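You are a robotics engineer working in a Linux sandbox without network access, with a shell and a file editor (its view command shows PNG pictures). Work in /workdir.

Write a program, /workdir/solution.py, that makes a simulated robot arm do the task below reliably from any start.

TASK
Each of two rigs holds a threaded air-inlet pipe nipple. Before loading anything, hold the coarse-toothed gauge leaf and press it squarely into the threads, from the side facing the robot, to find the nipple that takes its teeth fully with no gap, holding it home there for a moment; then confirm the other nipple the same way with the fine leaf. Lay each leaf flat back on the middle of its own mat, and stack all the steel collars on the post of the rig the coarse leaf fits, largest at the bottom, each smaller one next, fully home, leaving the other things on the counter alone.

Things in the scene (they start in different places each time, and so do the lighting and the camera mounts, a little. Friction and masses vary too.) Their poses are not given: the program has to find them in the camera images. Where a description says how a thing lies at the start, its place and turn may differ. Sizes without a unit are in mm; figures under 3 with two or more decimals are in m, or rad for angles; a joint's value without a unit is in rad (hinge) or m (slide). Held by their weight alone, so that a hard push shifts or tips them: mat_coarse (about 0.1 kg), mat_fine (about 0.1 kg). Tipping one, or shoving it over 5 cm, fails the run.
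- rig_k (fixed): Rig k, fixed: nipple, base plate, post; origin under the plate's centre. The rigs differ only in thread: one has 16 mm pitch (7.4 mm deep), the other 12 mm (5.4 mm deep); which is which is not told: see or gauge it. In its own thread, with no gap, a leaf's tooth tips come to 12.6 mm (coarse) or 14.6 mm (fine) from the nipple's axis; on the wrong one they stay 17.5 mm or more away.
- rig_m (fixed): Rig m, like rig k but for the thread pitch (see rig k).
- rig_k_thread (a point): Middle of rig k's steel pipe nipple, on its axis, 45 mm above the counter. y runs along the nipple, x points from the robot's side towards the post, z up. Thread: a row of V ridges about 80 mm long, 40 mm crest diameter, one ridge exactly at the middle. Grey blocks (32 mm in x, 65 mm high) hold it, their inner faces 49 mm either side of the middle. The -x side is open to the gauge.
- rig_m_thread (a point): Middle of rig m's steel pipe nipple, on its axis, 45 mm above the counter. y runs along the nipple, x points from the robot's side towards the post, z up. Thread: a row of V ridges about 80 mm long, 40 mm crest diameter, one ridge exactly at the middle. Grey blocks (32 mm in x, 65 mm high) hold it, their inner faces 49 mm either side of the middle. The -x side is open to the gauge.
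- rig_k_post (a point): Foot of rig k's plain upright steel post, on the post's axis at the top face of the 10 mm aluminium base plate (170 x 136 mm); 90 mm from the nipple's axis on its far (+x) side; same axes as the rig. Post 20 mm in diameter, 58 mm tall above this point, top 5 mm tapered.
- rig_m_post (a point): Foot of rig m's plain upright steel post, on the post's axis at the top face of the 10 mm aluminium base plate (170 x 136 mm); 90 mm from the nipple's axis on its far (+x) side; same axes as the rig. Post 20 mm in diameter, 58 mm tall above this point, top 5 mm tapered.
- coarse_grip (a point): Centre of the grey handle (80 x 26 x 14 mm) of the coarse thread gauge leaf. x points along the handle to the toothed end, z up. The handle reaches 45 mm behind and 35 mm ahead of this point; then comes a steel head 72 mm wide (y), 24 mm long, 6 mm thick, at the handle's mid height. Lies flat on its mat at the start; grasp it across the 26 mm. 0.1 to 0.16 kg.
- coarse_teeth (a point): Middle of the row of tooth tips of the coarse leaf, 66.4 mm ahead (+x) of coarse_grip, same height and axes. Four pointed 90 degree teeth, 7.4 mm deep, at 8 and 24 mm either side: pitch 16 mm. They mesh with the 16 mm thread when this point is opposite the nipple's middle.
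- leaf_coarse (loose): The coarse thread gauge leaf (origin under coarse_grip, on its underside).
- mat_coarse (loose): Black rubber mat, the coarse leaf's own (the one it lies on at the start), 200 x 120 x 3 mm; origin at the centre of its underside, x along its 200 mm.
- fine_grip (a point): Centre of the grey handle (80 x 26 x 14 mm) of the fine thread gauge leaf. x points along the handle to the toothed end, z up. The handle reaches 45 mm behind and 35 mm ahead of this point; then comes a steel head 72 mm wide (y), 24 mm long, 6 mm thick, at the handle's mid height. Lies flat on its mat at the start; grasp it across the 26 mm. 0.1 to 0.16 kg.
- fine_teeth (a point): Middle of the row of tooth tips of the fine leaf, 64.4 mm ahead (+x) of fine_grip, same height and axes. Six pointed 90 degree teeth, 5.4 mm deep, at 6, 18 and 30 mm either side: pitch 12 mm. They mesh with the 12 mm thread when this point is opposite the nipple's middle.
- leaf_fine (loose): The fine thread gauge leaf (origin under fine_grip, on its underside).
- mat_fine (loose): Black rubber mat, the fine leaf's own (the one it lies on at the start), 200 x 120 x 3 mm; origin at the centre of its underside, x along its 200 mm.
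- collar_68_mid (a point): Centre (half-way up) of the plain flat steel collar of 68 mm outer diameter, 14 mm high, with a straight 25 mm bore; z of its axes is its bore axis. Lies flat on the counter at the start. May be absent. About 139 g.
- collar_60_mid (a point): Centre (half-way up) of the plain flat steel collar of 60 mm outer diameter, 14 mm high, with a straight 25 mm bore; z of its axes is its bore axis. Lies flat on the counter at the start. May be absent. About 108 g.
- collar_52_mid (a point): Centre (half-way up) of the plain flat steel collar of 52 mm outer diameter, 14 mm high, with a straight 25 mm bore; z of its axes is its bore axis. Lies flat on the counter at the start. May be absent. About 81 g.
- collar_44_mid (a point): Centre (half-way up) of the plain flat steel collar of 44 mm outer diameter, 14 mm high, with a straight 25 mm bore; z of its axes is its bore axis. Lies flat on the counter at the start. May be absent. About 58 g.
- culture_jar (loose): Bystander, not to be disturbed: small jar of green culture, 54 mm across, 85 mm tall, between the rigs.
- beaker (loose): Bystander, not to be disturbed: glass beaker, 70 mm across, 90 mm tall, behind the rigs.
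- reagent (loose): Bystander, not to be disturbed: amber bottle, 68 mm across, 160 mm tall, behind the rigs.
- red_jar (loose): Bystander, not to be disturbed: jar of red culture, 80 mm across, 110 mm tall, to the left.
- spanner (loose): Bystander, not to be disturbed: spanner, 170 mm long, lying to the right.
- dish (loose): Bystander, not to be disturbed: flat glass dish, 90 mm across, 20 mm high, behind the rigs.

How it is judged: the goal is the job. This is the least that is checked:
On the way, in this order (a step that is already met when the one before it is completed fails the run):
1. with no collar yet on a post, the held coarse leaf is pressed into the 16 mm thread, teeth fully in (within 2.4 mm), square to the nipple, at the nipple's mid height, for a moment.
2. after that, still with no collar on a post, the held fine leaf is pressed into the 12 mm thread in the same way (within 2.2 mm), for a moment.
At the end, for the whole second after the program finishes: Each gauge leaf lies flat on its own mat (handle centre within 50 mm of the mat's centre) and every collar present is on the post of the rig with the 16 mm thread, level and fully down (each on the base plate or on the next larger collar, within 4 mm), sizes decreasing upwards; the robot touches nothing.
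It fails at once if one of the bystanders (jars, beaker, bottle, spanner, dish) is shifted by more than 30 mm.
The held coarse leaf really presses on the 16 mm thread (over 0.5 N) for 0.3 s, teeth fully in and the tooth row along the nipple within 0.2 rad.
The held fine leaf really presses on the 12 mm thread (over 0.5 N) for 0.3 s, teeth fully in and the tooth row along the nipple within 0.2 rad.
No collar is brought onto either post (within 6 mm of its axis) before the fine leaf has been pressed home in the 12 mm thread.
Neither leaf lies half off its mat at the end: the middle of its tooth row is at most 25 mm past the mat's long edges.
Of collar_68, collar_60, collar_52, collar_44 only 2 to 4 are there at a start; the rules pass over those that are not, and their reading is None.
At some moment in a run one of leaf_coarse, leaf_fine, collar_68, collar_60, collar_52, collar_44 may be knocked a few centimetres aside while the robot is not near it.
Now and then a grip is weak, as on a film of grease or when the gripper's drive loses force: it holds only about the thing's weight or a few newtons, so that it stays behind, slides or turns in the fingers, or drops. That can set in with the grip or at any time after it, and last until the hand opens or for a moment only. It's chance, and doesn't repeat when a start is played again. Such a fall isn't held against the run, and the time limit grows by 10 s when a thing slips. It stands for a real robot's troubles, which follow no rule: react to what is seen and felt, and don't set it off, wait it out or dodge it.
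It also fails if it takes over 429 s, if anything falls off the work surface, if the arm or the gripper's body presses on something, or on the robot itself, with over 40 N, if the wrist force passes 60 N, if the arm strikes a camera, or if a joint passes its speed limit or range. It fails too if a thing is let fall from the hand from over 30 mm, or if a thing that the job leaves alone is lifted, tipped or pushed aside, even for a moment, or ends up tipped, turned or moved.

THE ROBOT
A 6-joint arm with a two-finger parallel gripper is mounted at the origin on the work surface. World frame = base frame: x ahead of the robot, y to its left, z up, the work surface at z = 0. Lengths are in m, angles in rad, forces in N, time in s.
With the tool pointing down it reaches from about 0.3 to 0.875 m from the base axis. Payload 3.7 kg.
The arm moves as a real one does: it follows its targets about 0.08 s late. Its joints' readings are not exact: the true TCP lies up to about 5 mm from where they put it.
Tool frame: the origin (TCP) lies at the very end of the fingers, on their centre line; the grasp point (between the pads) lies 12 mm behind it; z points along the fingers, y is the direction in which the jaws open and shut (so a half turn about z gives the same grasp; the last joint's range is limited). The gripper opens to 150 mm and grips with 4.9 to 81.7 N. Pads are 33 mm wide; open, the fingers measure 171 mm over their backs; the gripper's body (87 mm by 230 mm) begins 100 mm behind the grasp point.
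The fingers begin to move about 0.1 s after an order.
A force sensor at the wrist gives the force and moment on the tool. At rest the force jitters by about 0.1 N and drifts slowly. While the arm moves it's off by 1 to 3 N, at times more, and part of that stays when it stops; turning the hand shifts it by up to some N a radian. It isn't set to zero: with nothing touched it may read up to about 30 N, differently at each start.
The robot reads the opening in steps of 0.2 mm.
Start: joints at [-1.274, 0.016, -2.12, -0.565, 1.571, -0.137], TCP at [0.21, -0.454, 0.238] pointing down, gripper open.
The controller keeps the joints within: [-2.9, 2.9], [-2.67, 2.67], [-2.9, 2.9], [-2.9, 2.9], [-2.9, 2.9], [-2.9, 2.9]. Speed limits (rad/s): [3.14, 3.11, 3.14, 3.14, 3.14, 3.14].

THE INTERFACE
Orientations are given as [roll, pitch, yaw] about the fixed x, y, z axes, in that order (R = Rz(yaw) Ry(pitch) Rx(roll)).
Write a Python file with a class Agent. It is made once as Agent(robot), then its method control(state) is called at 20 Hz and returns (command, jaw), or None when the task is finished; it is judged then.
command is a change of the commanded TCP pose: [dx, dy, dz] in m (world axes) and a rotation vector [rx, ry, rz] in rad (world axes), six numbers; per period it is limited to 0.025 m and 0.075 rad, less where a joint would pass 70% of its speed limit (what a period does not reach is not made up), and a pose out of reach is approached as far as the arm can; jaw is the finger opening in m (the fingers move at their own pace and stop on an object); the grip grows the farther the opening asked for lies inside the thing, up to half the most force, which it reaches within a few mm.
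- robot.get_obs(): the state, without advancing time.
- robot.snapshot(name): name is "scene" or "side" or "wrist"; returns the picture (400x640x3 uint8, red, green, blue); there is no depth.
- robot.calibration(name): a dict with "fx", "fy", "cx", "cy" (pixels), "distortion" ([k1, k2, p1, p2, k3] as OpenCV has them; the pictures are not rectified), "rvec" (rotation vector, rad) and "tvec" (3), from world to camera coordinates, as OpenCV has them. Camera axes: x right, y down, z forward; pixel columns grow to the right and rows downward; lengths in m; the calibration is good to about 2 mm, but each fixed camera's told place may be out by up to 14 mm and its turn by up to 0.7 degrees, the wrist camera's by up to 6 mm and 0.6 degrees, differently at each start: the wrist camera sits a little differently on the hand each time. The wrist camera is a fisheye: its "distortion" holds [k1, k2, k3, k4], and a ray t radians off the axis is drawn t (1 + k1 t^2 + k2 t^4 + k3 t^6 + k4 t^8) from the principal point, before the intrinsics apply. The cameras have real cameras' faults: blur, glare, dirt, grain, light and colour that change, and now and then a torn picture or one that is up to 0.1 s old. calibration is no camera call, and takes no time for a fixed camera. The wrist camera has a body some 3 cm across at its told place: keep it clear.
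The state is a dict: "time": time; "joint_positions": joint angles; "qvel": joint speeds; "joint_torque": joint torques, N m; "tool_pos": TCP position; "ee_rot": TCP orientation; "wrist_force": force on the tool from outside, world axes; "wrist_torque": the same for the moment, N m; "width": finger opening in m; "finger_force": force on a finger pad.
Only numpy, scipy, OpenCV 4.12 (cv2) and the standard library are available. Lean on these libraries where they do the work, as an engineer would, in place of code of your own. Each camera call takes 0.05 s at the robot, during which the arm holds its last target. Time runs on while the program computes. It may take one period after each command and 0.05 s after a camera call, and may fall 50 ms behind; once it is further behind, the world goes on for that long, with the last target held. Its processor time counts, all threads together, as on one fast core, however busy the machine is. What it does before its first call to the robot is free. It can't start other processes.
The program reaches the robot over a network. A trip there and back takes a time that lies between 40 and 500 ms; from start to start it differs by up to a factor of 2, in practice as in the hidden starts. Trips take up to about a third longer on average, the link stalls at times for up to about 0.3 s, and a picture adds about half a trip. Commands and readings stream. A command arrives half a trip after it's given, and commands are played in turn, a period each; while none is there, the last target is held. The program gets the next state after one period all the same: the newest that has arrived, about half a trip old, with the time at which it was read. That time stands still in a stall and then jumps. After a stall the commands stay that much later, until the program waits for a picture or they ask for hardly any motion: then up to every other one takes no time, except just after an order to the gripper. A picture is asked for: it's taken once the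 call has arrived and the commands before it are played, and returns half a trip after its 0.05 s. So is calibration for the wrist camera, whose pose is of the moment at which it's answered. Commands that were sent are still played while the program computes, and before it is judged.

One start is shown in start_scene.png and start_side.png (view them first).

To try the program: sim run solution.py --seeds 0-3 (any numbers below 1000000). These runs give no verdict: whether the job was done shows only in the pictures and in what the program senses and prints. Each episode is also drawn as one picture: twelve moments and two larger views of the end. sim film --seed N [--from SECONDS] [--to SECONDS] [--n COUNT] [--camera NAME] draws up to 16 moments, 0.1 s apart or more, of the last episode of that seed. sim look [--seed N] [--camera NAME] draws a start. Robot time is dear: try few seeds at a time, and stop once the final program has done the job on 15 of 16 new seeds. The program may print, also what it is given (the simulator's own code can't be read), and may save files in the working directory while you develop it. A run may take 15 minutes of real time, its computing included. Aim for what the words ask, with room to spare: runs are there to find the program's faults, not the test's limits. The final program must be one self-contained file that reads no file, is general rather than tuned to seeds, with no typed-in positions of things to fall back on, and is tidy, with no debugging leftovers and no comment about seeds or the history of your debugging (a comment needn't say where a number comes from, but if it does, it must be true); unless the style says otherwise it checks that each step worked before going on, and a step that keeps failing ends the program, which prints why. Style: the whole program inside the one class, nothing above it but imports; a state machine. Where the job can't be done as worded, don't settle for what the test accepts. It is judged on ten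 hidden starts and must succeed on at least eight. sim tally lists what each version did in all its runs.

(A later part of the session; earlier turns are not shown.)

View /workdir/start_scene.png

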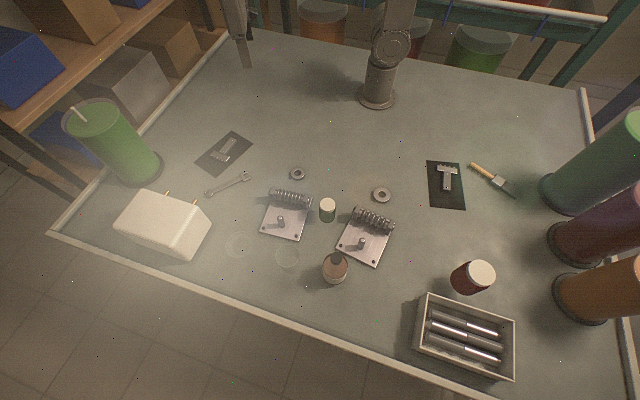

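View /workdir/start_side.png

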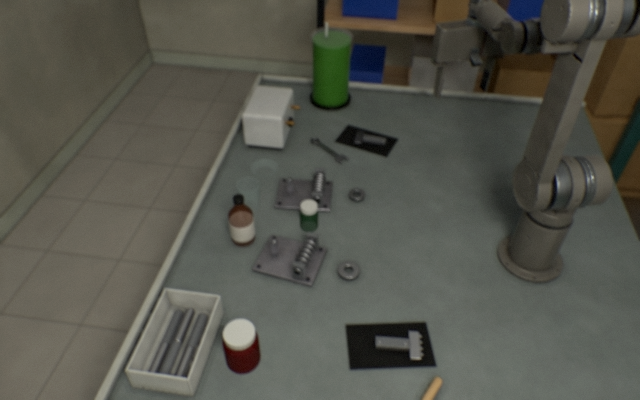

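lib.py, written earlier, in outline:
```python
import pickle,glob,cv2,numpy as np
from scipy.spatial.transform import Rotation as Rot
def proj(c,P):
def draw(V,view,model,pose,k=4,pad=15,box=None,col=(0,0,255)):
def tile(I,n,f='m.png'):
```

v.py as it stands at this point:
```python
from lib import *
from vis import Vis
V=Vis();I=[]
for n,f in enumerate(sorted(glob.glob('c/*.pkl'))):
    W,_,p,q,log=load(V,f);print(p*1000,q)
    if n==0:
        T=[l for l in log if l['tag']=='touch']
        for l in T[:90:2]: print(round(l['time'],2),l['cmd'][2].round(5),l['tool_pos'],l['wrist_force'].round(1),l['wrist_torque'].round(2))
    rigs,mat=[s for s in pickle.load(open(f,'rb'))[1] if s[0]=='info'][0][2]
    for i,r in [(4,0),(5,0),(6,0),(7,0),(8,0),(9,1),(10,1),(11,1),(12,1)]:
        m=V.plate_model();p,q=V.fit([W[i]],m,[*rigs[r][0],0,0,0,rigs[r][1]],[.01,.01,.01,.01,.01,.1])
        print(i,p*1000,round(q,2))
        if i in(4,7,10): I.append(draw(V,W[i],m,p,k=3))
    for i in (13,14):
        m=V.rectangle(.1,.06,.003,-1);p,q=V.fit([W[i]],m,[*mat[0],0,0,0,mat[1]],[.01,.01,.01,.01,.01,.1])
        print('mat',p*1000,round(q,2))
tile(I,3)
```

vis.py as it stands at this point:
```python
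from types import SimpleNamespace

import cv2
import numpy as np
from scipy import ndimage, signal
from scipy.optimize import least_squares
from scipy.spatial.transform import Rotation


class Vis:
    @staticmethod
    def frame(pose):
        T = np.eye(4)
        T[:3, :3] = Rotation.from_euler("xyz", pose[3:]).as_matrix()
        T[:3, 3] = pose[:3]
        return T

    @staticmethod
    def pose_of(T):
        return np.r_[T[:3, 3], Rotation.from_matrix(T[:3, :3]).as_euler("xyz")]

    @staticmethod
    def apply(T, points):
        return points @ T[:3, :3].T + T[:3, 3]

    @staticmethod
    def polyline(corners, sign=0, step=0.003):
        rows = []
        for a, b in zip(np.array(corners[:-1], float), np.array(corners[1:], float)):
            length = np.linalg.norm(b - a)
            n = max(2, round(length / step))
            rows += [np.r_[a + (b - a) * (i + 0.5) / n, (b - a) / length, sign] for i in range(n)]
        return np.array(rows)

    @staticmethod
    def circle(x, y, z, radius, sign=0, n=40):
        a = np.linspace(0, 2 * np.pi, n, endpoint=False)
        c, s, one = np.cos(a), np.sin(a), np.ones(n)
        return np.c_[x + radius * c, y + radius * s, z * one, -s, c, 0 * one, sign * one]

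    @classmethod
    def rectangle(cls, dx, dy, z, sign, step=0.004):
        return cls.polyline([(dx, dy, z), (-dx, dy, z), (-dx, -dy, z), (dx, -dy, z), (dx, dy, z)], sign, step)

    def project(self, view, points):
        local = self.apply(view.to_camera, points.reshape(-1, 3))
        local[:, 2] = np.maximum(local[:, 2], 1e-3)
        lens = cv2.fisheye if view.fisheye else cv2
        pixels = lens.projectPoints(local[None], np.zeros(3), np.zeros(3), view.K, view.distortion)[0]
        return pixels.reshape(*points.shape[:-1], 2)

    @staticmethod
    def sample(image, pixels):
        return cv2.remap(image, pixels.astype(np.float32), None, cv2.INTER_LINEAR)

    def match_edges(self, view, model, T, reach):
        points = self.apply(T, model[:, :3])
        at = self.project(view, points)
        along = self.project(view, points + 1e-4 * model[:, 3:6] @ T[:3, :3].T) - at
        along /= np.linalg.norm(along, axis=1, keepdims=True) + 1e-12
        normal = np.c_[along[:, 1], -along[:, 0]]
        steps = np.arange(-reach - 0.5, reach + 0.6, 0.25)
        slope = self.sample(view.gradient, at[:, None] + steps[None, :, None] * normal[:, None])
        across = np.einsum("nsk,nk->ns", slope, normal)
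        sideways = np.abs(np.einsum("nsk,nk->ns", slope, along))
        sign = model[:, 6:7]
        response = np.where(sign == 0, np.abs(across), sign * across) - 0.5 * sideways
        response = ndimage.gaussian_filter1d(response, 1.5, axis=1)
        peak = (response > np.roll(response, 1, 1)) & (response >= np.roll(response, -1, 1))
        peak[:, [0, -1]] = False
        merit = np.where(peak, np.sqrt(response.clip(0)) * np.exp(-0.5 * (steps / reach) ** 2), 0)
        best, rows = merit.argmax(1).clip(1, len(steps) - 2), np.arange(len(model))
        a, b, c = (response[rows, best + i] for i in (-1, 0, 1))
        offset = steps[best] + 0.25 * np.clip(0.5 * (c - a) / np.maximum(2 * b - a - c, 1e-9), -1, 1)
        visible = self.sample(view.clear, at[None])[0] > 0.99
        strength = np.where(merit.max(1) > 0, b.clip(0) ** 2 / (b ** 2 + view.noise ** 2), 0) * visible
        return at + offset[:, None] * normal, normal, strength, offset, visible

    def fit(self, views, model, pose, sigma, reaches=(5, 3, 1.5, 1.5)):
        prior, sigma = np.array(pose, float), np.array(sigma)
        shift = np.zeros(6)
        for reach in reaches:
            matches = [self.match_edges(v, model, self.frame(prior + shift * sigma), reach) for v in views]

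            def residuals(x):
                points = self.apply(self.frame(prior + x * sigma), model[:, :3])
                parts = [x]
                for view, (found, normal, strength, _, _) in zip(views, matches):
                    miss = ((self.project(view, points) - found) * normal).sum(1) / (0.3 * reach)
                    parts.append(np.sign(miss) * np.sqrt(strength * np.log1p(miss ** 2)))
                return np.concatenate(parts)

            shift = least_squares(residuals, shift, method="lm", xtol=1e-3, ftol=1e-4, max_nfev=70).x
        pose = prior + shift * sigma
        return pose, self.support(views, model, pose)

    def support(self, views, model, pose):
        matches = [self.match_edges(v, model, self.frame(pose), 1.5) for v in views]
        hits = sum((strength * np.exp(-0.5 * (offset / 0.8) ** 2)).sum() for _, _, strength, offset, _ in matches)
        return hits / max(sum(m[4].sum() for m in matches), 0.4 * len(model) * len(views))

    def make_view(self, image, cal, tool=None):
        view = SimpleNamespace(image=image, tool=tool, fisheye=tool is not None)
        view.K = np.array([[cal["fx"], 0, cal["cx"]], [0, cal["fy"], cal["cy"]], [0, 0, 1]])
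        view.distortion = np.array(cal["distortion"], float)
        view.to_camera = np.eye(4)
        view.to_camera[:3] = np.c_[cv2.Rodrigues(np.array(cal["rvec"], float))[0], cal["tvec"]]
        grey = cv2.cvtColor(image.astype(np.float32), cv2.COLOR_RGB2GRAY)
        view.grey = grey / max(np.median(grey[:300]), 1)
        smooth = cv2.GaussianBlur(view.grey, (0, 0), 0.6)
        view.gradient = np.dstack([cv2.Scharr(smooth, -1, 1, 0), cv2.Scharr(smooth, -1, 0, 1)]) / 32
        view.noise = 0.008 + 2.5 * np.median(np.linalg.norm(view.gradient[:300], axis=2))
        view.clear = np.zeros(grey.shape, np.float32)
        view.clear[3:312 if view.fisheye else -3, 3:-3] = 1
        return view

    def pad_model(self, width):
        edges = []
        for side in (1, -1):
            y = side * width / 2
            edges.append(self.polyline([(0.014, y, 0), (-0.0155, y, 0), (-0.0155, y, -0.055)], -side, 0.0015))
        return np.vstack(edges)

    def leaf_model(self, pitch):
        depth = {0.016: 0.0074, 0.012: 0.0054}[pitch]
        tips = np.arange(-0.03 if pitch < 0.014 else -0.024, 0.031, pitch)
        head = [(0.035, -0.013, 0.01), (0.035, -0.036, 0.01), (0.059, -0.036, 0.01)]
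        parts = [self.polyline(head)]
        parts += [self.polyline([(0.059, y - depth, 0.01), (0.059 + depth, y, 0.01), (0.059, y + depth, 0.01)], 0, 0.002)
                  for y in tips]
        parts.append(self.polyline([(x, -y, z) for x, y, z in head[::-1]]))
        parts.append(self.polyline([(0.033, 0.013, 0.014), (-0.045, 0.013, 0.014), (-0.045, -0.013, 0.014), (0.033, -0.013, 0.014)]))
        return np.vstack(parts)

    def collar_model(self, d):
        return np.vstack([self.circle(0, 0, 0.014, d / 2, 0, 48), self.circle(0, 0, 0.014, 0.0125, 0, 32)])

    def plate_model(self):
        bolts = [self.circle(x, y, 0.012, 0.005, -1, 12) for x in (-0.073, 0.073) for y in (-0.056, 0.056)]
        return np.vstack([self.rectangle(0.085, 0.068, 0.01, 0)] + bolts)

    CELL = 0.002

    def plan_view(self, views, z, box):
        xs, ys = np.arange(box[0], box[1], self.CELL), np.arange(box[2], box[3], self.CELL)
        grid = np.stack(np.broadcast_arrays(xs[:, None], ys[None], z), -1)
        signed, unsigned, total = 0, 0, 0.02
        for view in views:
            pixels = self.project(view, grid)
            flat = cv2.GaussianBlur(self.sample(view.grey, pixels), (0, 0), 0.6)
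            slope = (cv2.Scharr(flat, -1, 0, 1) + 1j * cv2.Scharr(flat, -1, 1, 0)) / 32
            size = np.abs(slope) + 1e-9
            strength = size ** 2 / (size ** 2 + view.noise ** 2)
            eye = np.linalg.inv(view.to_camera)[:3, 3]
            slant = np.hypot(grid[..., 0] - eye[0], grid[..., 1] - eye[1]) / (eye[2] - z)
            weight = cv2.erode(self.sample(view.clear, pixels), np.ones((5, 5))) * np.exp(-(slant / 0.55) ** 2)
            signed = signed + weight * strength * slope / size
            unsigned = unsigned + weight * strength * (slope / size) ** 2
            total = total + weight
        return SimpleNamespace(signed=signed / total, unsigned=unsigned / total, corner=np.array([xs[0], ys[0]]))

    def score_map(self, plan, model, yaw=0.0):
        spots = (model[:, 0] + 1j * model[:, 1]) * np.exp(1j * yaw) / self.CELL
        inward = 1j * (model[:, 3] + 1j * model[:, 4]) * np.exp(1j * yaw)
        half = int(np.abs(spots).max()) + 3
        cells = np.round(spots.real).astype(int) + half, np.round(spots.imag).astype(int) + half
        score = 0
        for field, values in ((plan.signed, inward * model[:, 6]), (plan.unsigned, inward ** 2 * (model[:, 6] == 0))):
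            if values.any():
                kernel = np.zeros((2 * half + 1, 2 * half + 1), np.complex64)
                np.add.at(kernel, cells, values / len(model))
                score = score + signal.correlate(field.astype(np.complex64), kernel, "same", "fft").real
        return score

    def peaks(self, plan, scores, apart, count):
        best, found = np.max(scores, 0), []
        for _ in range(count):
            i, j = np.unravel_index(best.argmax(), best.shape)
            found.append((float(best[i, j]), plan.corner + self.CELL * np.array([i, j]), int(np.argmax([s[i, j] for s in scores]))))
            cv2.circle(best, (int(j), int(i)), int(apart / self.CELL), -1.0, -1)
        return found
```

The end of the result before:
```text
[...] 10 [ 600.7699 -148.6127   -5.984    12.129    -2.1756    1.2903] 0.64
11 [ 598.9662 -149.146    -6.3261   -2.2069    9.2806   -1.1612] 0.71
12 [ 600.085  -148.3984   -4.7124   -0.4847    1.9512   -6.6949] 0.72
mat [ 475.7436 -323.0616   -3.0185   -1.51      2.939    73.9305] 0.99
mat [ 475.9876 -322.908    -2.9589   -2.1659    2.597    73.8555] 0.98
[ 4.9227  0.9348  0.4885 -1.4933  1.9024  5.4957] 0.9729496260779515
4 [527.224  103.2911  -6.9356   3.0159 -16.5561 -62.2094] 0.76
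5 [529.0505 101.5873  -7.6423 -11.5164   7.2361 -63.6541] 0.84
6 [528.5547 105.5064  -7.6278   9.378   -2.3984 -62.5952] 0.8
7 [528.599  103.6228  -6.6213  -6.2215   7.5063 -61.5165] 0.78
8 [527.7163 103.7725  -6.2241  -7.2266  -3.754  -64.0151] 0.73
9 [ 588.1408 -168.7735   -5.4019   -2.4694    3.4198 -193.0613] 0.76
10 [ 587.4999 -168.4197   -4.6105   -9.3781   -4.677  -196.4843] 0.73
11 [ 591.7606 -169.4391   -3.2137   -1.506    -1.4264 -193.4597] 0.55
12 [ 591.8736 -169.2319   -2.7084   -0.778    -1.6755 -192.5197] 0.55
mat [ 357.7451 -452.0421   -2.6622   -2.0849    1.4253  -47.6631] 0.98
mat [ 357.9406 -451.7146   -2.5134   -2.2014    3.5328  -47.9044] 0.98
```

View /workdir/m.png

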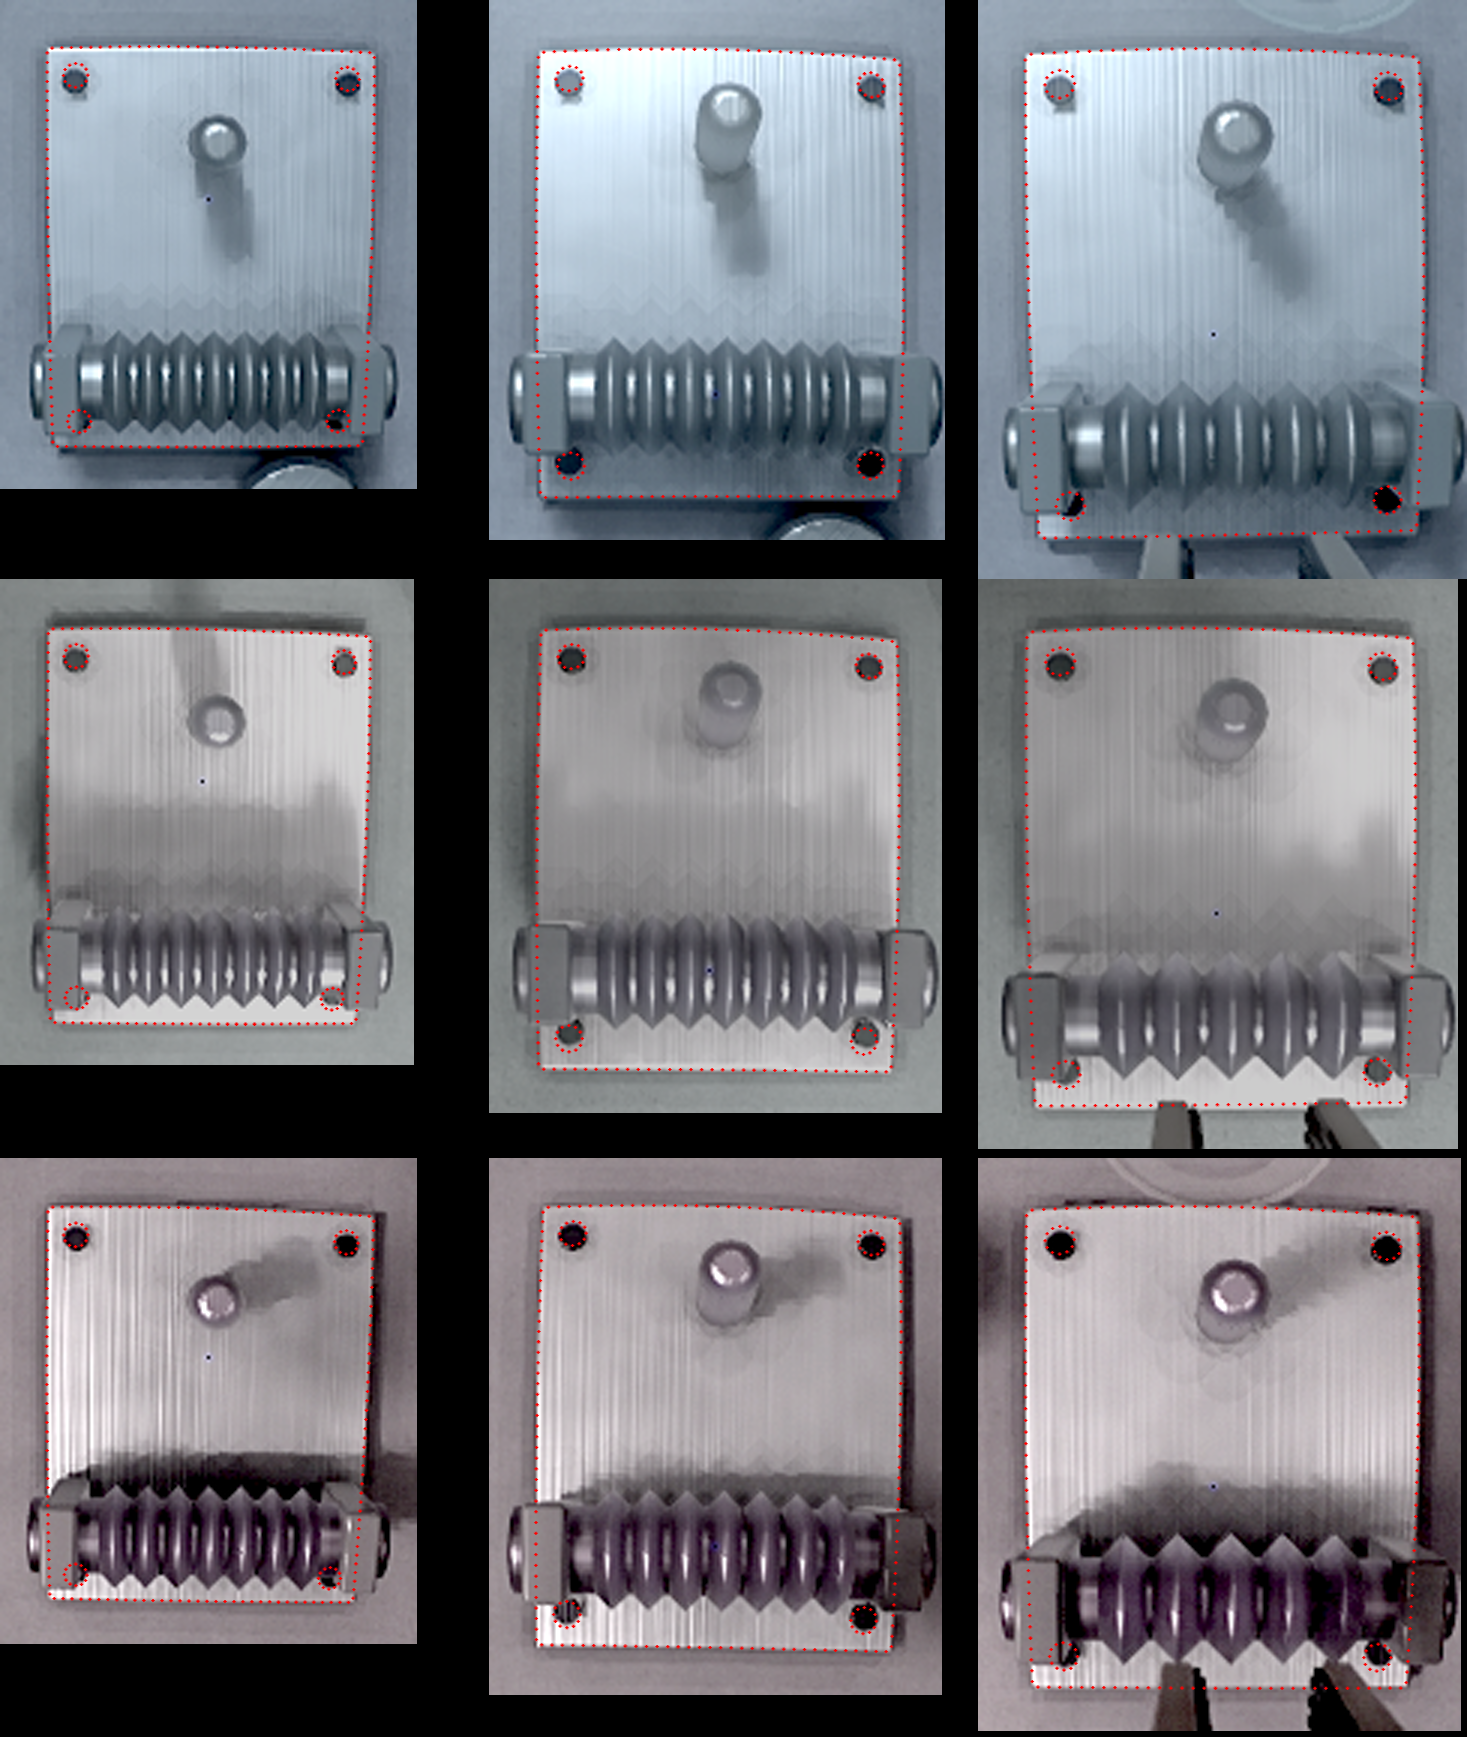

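```bash
cd /workdir; cat > ba.py <<'E'
from lib import *
from vis import Vis
from scipy.optimize import least_squares
cv2.setNumThreads(1)
V=Vis()
names='px py bx by bz br nx ptr blx bly0 bly1 mx my f crest'.split()
S0=np.array([85,68,72,56,12,4.5,-50,6,16,49,63,100,60,0,20.])/1000
SS=np.array([2,2,2,2,2,1,5,2,1,1,3,1,1,5,1])/1000
def rigm(S,pitch):
    px,py,bx,by,bz,br,nx,ptr,blx,b0,b1,mx,my,f,cr=S
    L=lambda c,n=4,s=0:np.vstack([V.polyline([a,b],s,np.linalg.norm(np.subtract(a,b))/n) for a,b in zip(c[:-1],c[1:])])
    m=[L([(-.015,-py,.01),(px,-py,.01),(px,py,.01),(-.015,py,.01)],24,1),L([(-px,.06,.01),(-px,-.06,.01)],24,1)]
    m+=[V.circle(x,y,bz,br,-1,12) for x in (-bx,bx) for y in (-by,by)]
    m+=[V.circle(nx+.09,0,.068,ptr,0,16)]
    d=pitch/2-.0006;n=2 if pitch>.014 else 3
    for s in (1,-1):
        for k in range(-n,n+1): m.append(L([(nx+s*(cr-d),k*pitch-d,.046),(nx+s*cr,k*pitch,.046),(nx+s*(cr-d),k*pitch+d,.046)],3))
        m.append(L([(nx-blx,s*b0,.065),(nx+blx,s*b0,.065),(nx+blx,s*b1,.065),(nx-blx,s*b1,.065),(nx-blx,s*b0,.065)],5))
    return np.vstack(m)
def matm(S):
    x,y=S[11:13];c=[(x,y,.003),(-x,y,.003),(-x,-y,.003),(x,-y,.003),(x,y,.003)]
    return np.vstack([V.polyline([a,b],-1,np.linalg.norm(np.subtract(a,b))/30) for a,b in zip(c[:-1],c[1:])])
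D=[]
for f in sorted(glob.glob('c/*.pkl')):
    W,_,p,q,log=load(V,f)
    rigs,mat=[s for s in pickle.load(open(f,'rb'))[1] if s[0]=='info'][0][2]
    P=[V.fit([W[i]],V.plate_model(),[*rigs[r][0],0,0,0,rigs[r][1]],[.01,.01,.01,.002,.002,.1])[0] for i,r in((7,0),(9,1))]
    P.append(V.fit([W[13]],matm(S0),[*mat[0],0,0,0,mat[1]],[.01,.01,.01,.002,.002,.1])[0])
    D.append((W,p,np.array(P)))
obs=[(3,0),(4,0),(5,0),(6,0),(7,0),(8,0),(2,1),(9,1),(10,1),(1,2),(13,2),(14,2)]
def unpack(x):
    S=S0+x[:len(S0)]*SS;out=[]
    for k,(W,p,P) in enumerate(D):
        y=x[len(S0)+24*k:][:24]
        he=p+y[:6]*[.005,.005,.005,.007,.007,.007]+[0,0,.007,0,0,0]
        Q=P.copy();Q[:,2]=[.0023,.0023,.002];Q[:,3:5]=0
        Q+=y[6:].reshape(3,6)*[.005,.005,.0001,.002,.002,.01]
        out.append((he,Q))
    return S,out
def each(x):
    S,out=unpack(x);M=[rigm(S,.012),rigm(S,.016),matm(S)]
    for (W,_,_),(he,Q) in zip(D,out):
        for i,o in obs:
            w=W[i];w.to_camera=w.he0@V.frame(he)@np.linalg.inv(w.tool)
            w.K=np.array([[299.52*(1+S[13]),0,315.264],[0,299.624*(1+S[13]),216.32],[0,0,1]])
            yield w,M[o],Q[o]
x=np.zeros(len(S0)+24*len(D))
for reach in (5,3,2,1.5,1.5):
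    Ms=[V.match_edges(w,m,V.frame(q),reach) for w,m,q in each(x)]
    def res(x):
        r=[x]
        for (w,m,q),(fo,n,s,_,_) in zip(each(x),Ms):
            e=((V.project(w,V.apply(V.frame(q),m[:,:3]))-fo)*n).sum(1)/(.3*reach)
            r.append(np.sign(e)*np.sqrt(s*np.log1p(e*e)))
        return np.concatenate(r)
    x=least_squares(res,x,max_nfev=8).x
S,out=unpack(x)
print(dict(zip(names,(S*1000).round(2).tolist())))
for (W,p,_),(he,Q) in zip(D,out): print('pad',p*1000,'ba',he*1000,'diff',(he-p)*1000);print(Q*1000)
I=[draw(V,w,m,q,k=4) for j,(w,m,q) in enumerate(each(x)) if j%12 in (5,8)]
tile(I,3)
pickle.dump([o[0] for o in out],open('he.pk','wb'))
E
time python3 ba.py
```

View /workdir/m.png

```text
{'px': 84.17, 'py': 66.98, 'bx': 69.95, 'by': 54.99, 'bz': 13.92, 'br': 5.06, 'nx': -45.13, 'ptr': 5.32, 'blx': 15.87, 'bly0': 50.09, 'bly1': 62.51, 'mx': 99.71, 'my': 59.76, 'f': -0.89, 'crest': 20.18}
pad [ 0.3324 -1.9313 -3.5585 -0.8744 -1.0803 -3.2932] ba [-0.713  -2.6553 -0.4797 -6.926  -4.9957 -8.2773] diff [-1.0454 -0.7241  3.0787 -6.0516 -3.9154 -4.9841]
[[ 632.7275  224.7057    2.3067   -0.4561   -1.3912 -159.9298]
 [ 631.9884 -136.7324    2.3742   -2.5933   -1.8126 -144.7942]
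 [ 440.769  -388.7988    1.9207    0.2828   -0.8529 -380.1731]]
pad [ 2.1949 -0.5207  2.394   1.4024  0.3938 -3.1885] ba [ 1.1418 -1.2858  5.5085 -3.3153 -2.0362 -7.9101] diff [-1.0531 -0.765   3.1145 -4.7177 -2.43   -4.7216]
[[ 659.4783  126.1975    2.418     5.1197    4.9639   85.8234]
 [ 601.8832 -148.8992    2.3418    2.1812    3.7366   -4.0989]
 [ 477.0961 -323.4998    1.8418    0.1257   -1.0567   69.1306]]
pad [ 4.9227  0.9348  0.4885 -1.4933  1.9024  5.4957] ba [ 3.8414  0.373   4.2017 -5.6282  3.4082  2.4597] diff [-1.0813 -0.5618  3.7132 -4.1349  1.5058 -3.036 ]
[[ 528.9217  103.497     2.133    -1.0754    1.8019  -65.2002]
 [ 588.6581 -169.0597    2.3418   -2.3524    0.915  -196.4387]
 [ 358.7837 -452.2368    2.1262   -0.5803    0.6475  -50.9328]]

real	0m50.226s
user	1m14.336s
sys	0m0.436s
```

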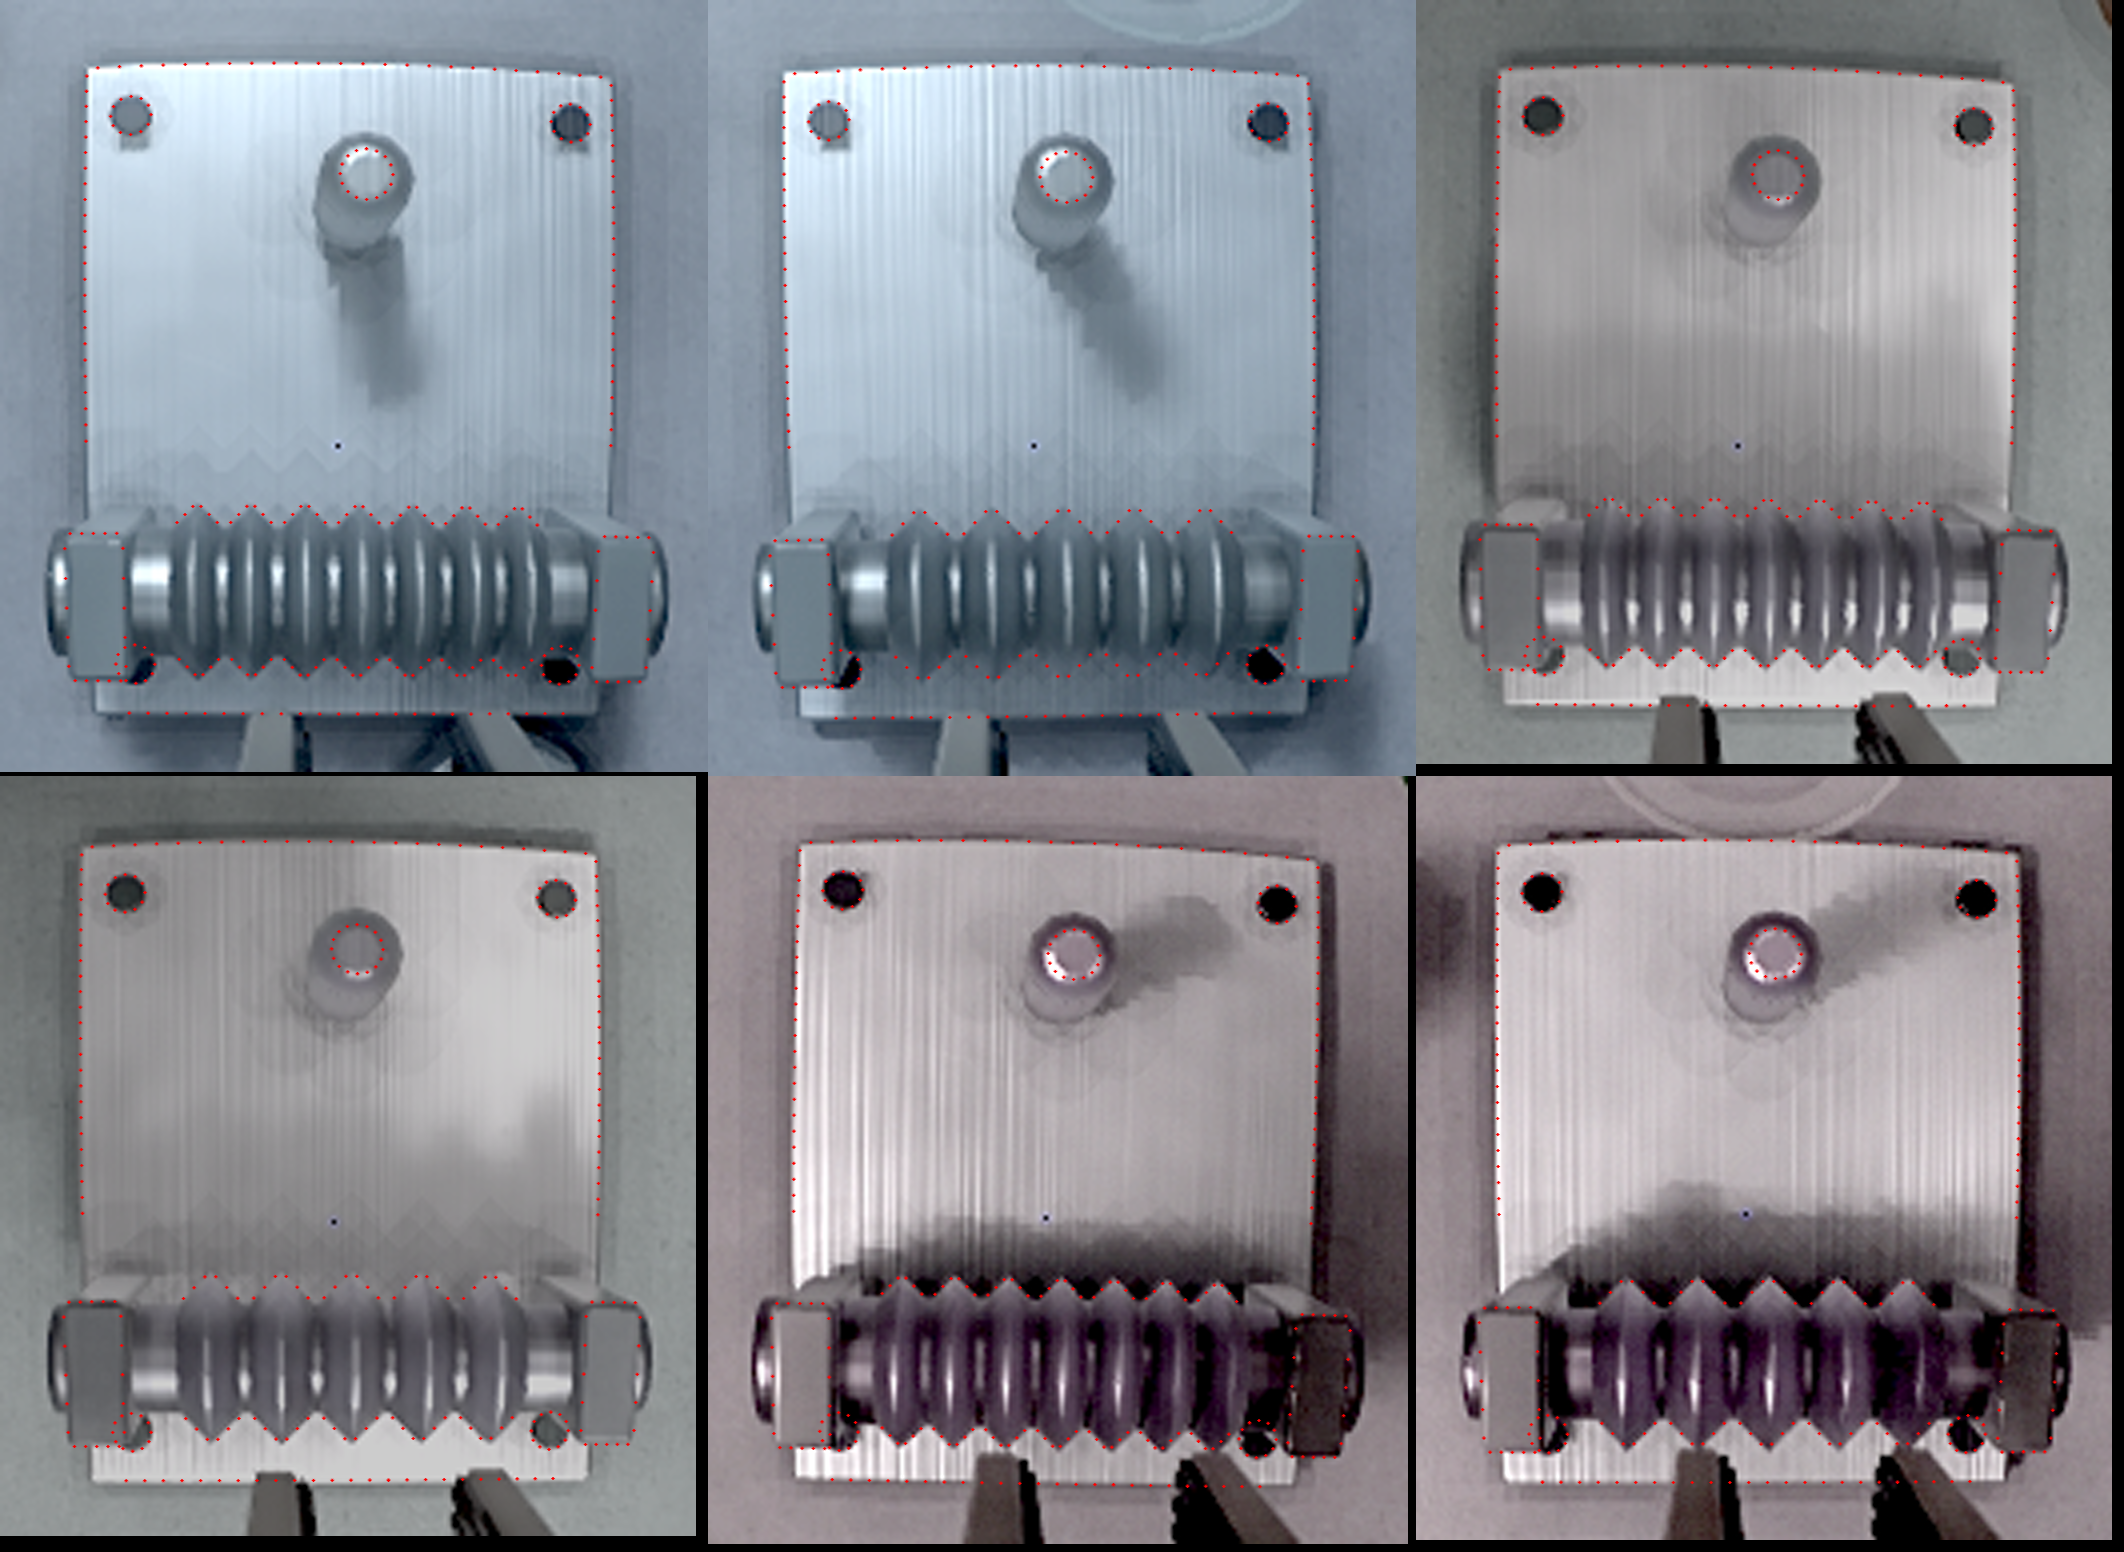

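```bash
cd /workdir; sed -i 's/\[(0.014, y, 0), (-0.0155, y, 0), (-0.0155, y, -0.055)\]/[(0.015, y, -0.0033), (-0.0145, y, -0.0033), (-0.0145, y, -0.058)]/' vis.py
cat > v.py <<'E'
from lib import *
from vis import Vis
from scipy import ndimage
V=Vis();I=[]
def col(views,w,zs,box):
    xs,ys=np.arange(box[0],box[1],.005),np.arange(box[2],box[3],.005)
    G=np.stack(np.broadcast_arrays(xs[:,None],ys[None],0.),-1)
    tot=0;n=1e-3
    for v in views:
        rgb=cv2.GaussianBlur(v.image.astype('f4'),(0,0),1)
        rgb/=np.median(V.sample(rgb,V.project(v,G))[V.sample(v.clear,V.project(v,G))>.5],0)
        t=np.clip((rgb@np.float32(w))/(rgb.sum(2)+.3)/.12-.25,0,1)
        for z in zs:
            px=V.project(v,G+[0,0,z]);c=V.sample(v.clear,px)*(1 if v.fisheye else 2);tot=tot+V.sample(t,px)*c;n=n+c
    s=ndimage.gaussian_filter(tot/n,3);i,j=np.unravel_index(s.argmax(),s.shape)
    return np.array([xs[i],ys[j]]),s.max()
for f in sorted(glob.glob('s/*.pkl')):
    W,Fx,p,q,_=load(V,f)
    jar,a=col(Fx+W[2:5],(-.5,1,-.5),(.015,.035,.055),(.33,.85,-.3,.3))
    bot,b=col(Fx,(1,-.5,-.5),(.015,.06,.1,.125),(.55,.98,-.28,.28))
    pl=V.plan_view(W,.085,(jar[0]-.07,jar[0]+.07,jar[1]-.07,jar[1]+.07))
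    pk=V.peaks(pl,[V.score_map(pl,V.circle(0,0,0,r,1,64)) for r in (.025,.027,.029)],.03,2)
    p,q=V.fit(W[2:5],V.circle(0,0,.085,.028,1),[*pk[0][1],0,0,0,0],[.01,.01,.01,1e-4,1e-4,1e-4])
    print(jar,a,bot,b,pk,p,q)
    m=np.vstack([V.circle(*bot,z,r,0,20) for z,r in((0,.034),(.11,.034),(.16,.015))]+[V.circle(*p[:2],z,.028,0,20) for z in (0,.085)])
    I+=[draw(V,Fx[0],m,np.zeros(6),k=3,pad=20),draw(V,Fx[1],m,np.zeros(6),k=2),draw(V,W[3],m,np.zeros(6),k=2)]
tile(I,6)
E
python3 v.py
```

View /workdir/m.png

```text
[0.72 0.14] 0.049800996 [0.82 0.11] 0.20323835 [(0.9085445404052734, array([0.708, 0.116]), 0), (0.3001493811607361, array([0.772, 0.11 ]), 2)] [ 0.7142  0.1171 -0.0047 -0.      0.      0.    ] 0.3106029463116061
[ 0.585 -0.01 ] 0.08344407 [0.735 0.055] 0.21191978 [(0.9000985622406006, array([ 0.583, -0.014]), 0), (0.20707164704799652, array([0.611, 0.004]), 2)] [ 0.5866 -0.0128 -0.0038 -0.     -0.     -0.    ] 0.32748584355324023
[0.625 0.   ] 0.2424776 [0.79 0.02] 0.26683208 [(0.8927171230316162, array([ 0.635, -0.014]), 0), (0.18958231806755066, array([ 0.577, -0.034]), 1)] [ 0.6349 -0.015  -0.0045 -0.     -0.     -0.    ] 0.3290505583490589
[ 0.635 -0.01 ] 0.13728859 [0.76  0.055] 0.18546326 [(0.9301786422729492, array([ 0.643, -0.022]), 0), (0.2169887274503708, array([ 0.601, -0.054]), 0)] [ 0.6452 -0.0228 -0.0047 -0.     -0.     -0.    ] 0.3545306340887901
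[0.58 0.02] 0.12570702 [0.74 0.04] 0.15705375 [(0.9201839566230774, array([0.572, 0.008]), 0), (0.16212621331214905, array([ 0.618, -0.024]), 0)] [ 0.5752  0.0091 -0.0036 -0.     -0.     -0.    ] 0.3196249887100386
[0.605 0.   ] 0.15313119 [0.82  0.085] 0.30036566 [(0.842033863067627, array([ 0.613, -0.01 ]), 0), (0.14797326922416687, array([0.561, 0.018]), 0)] [ 0.6143 -0.0113 -0.0055 -0.     -0.      0.    ] 0.3353067893646648
[0.52  0.045] 0.07371086 [0.8  0.06] 0.19563822 [(0.8761791586875916, array([0.526, 0.059]), 0), (0.2171444594860077, array([0.46 , 0.095]), 1)] [ 0.5241  0.0583 -0.005   0.      0.      0.    ] 0.3243540322460504
[ 0.475 -0.05 ] 0.060006663 [0.74  0.095] 0.13910004 [(0.9039106965065002, array([ 0.469, -0.076]), 0), (0.15569332242012024, array([ 0.425, -0.12 ]), 0)] [ 0.4668 -0.0713  0.0058  0.      0.     -0.    ] 0.39318338382991425
```

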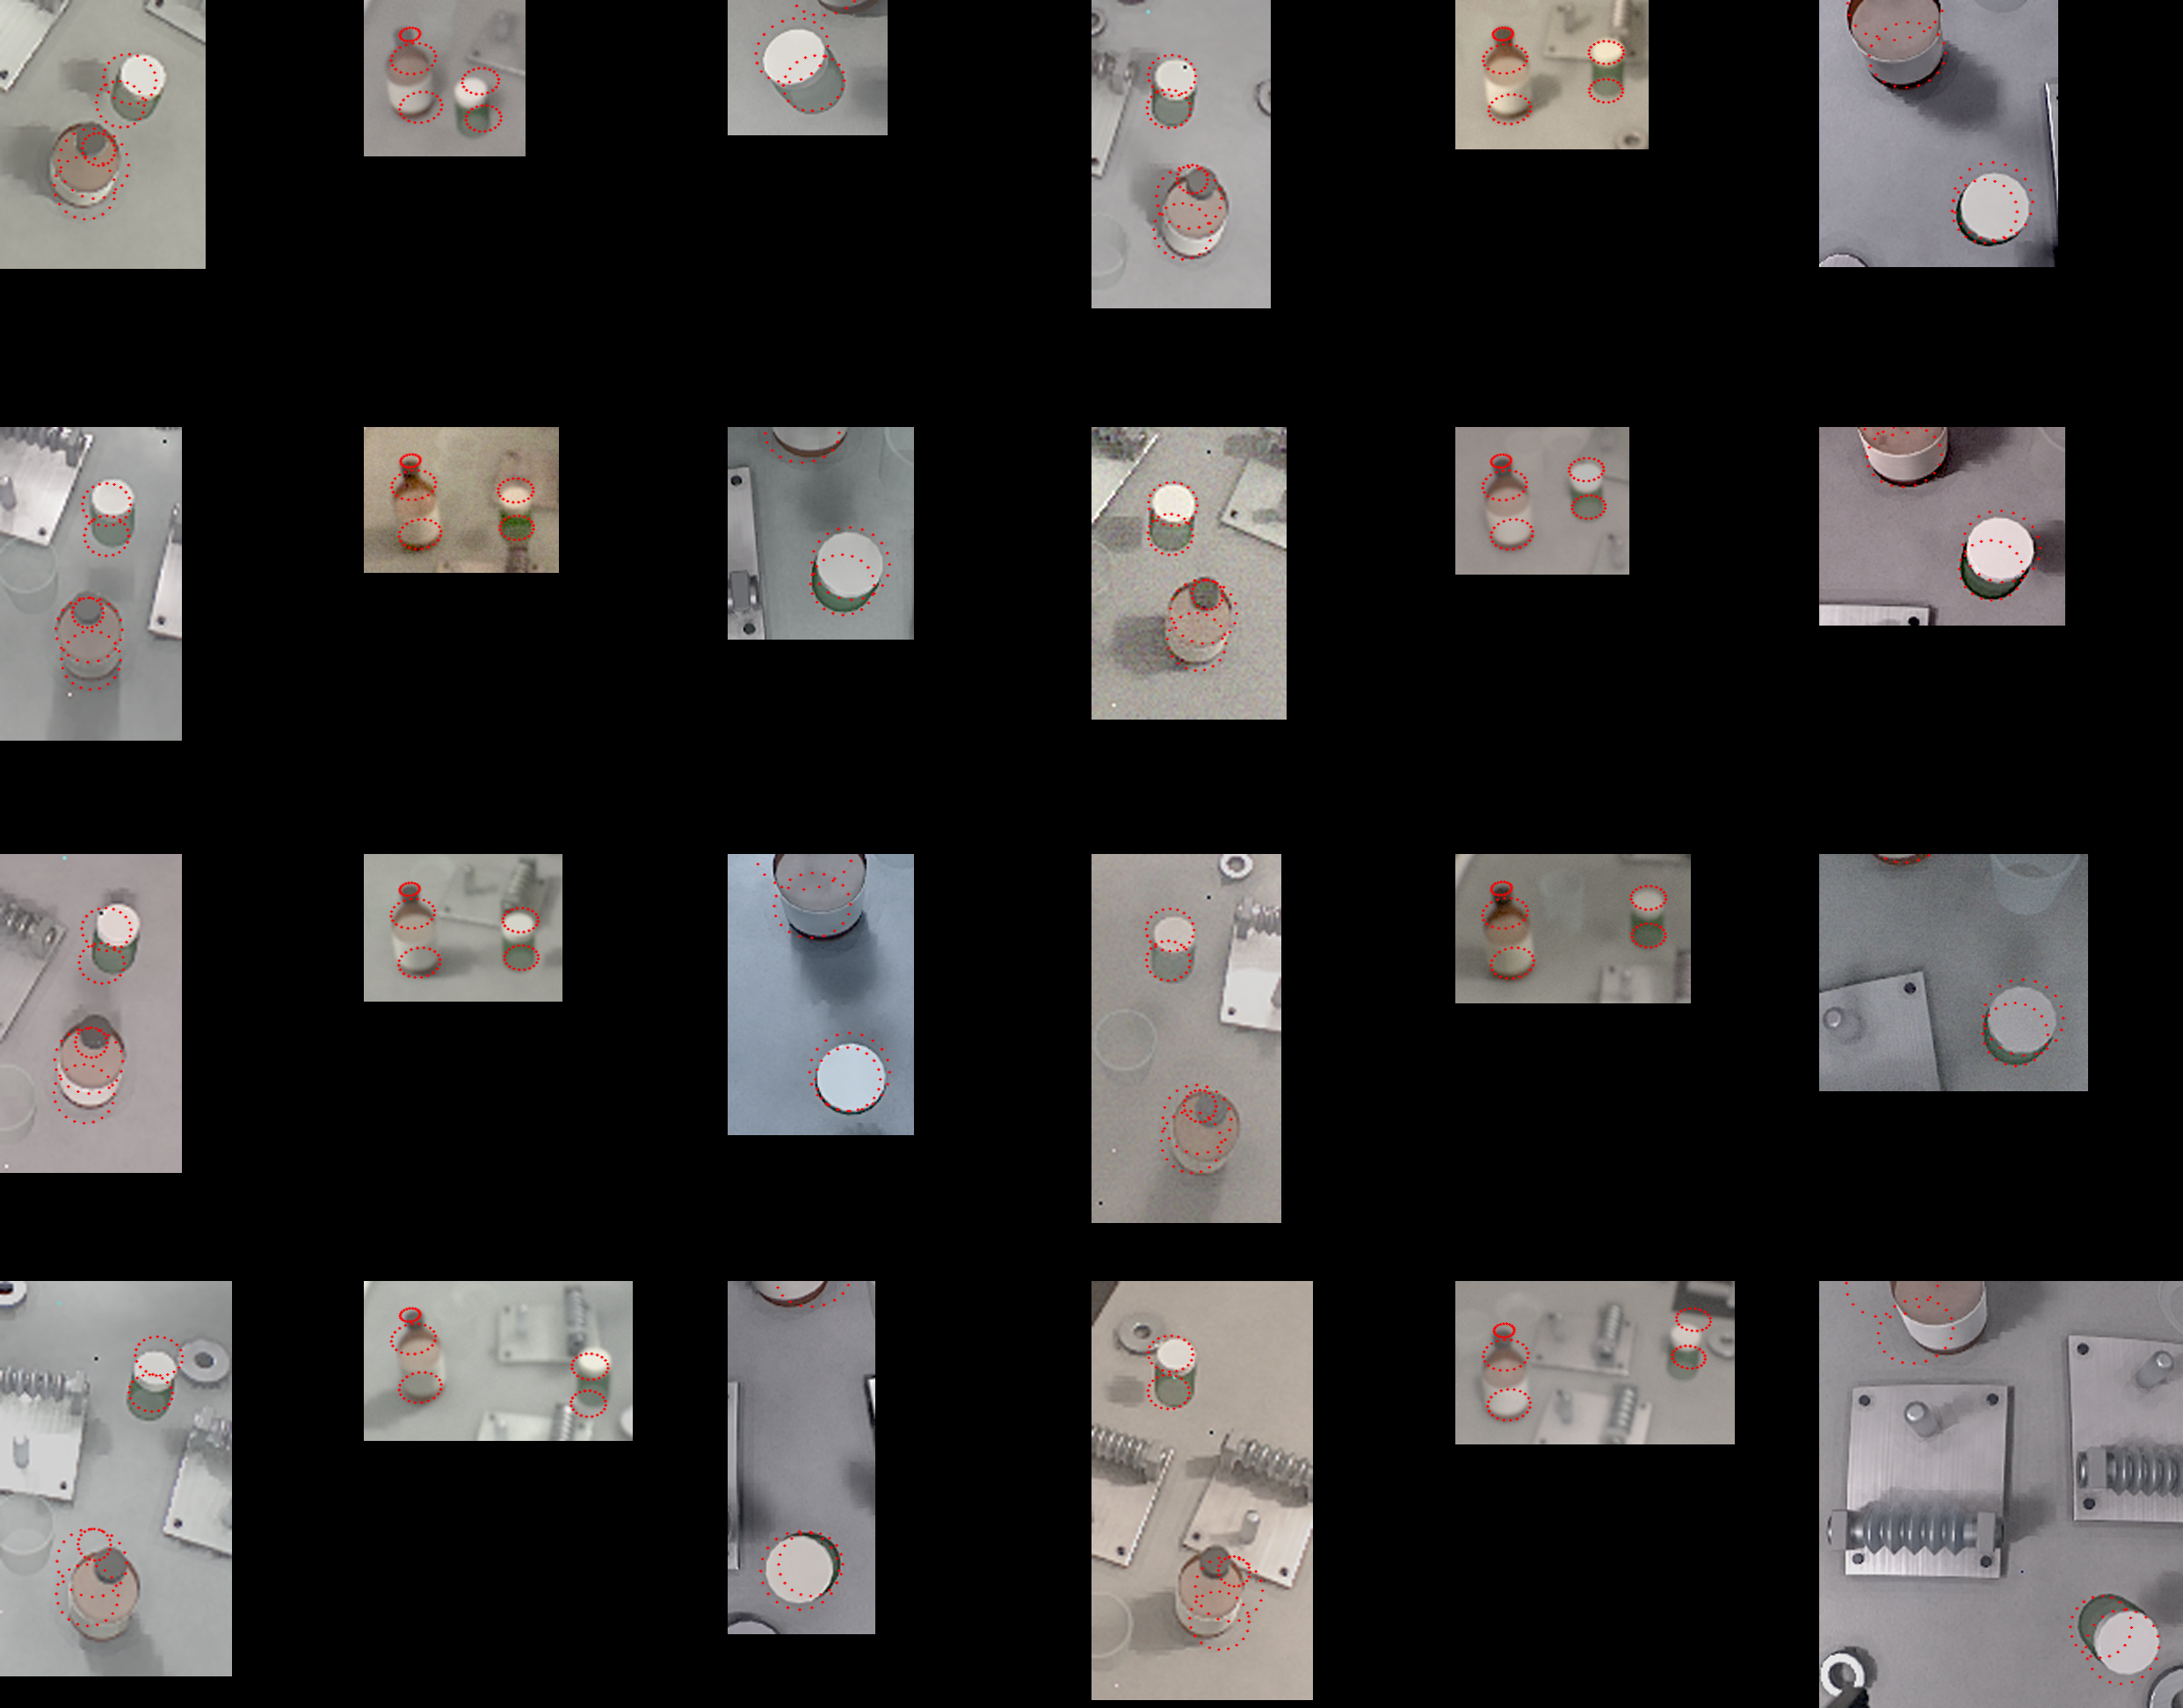

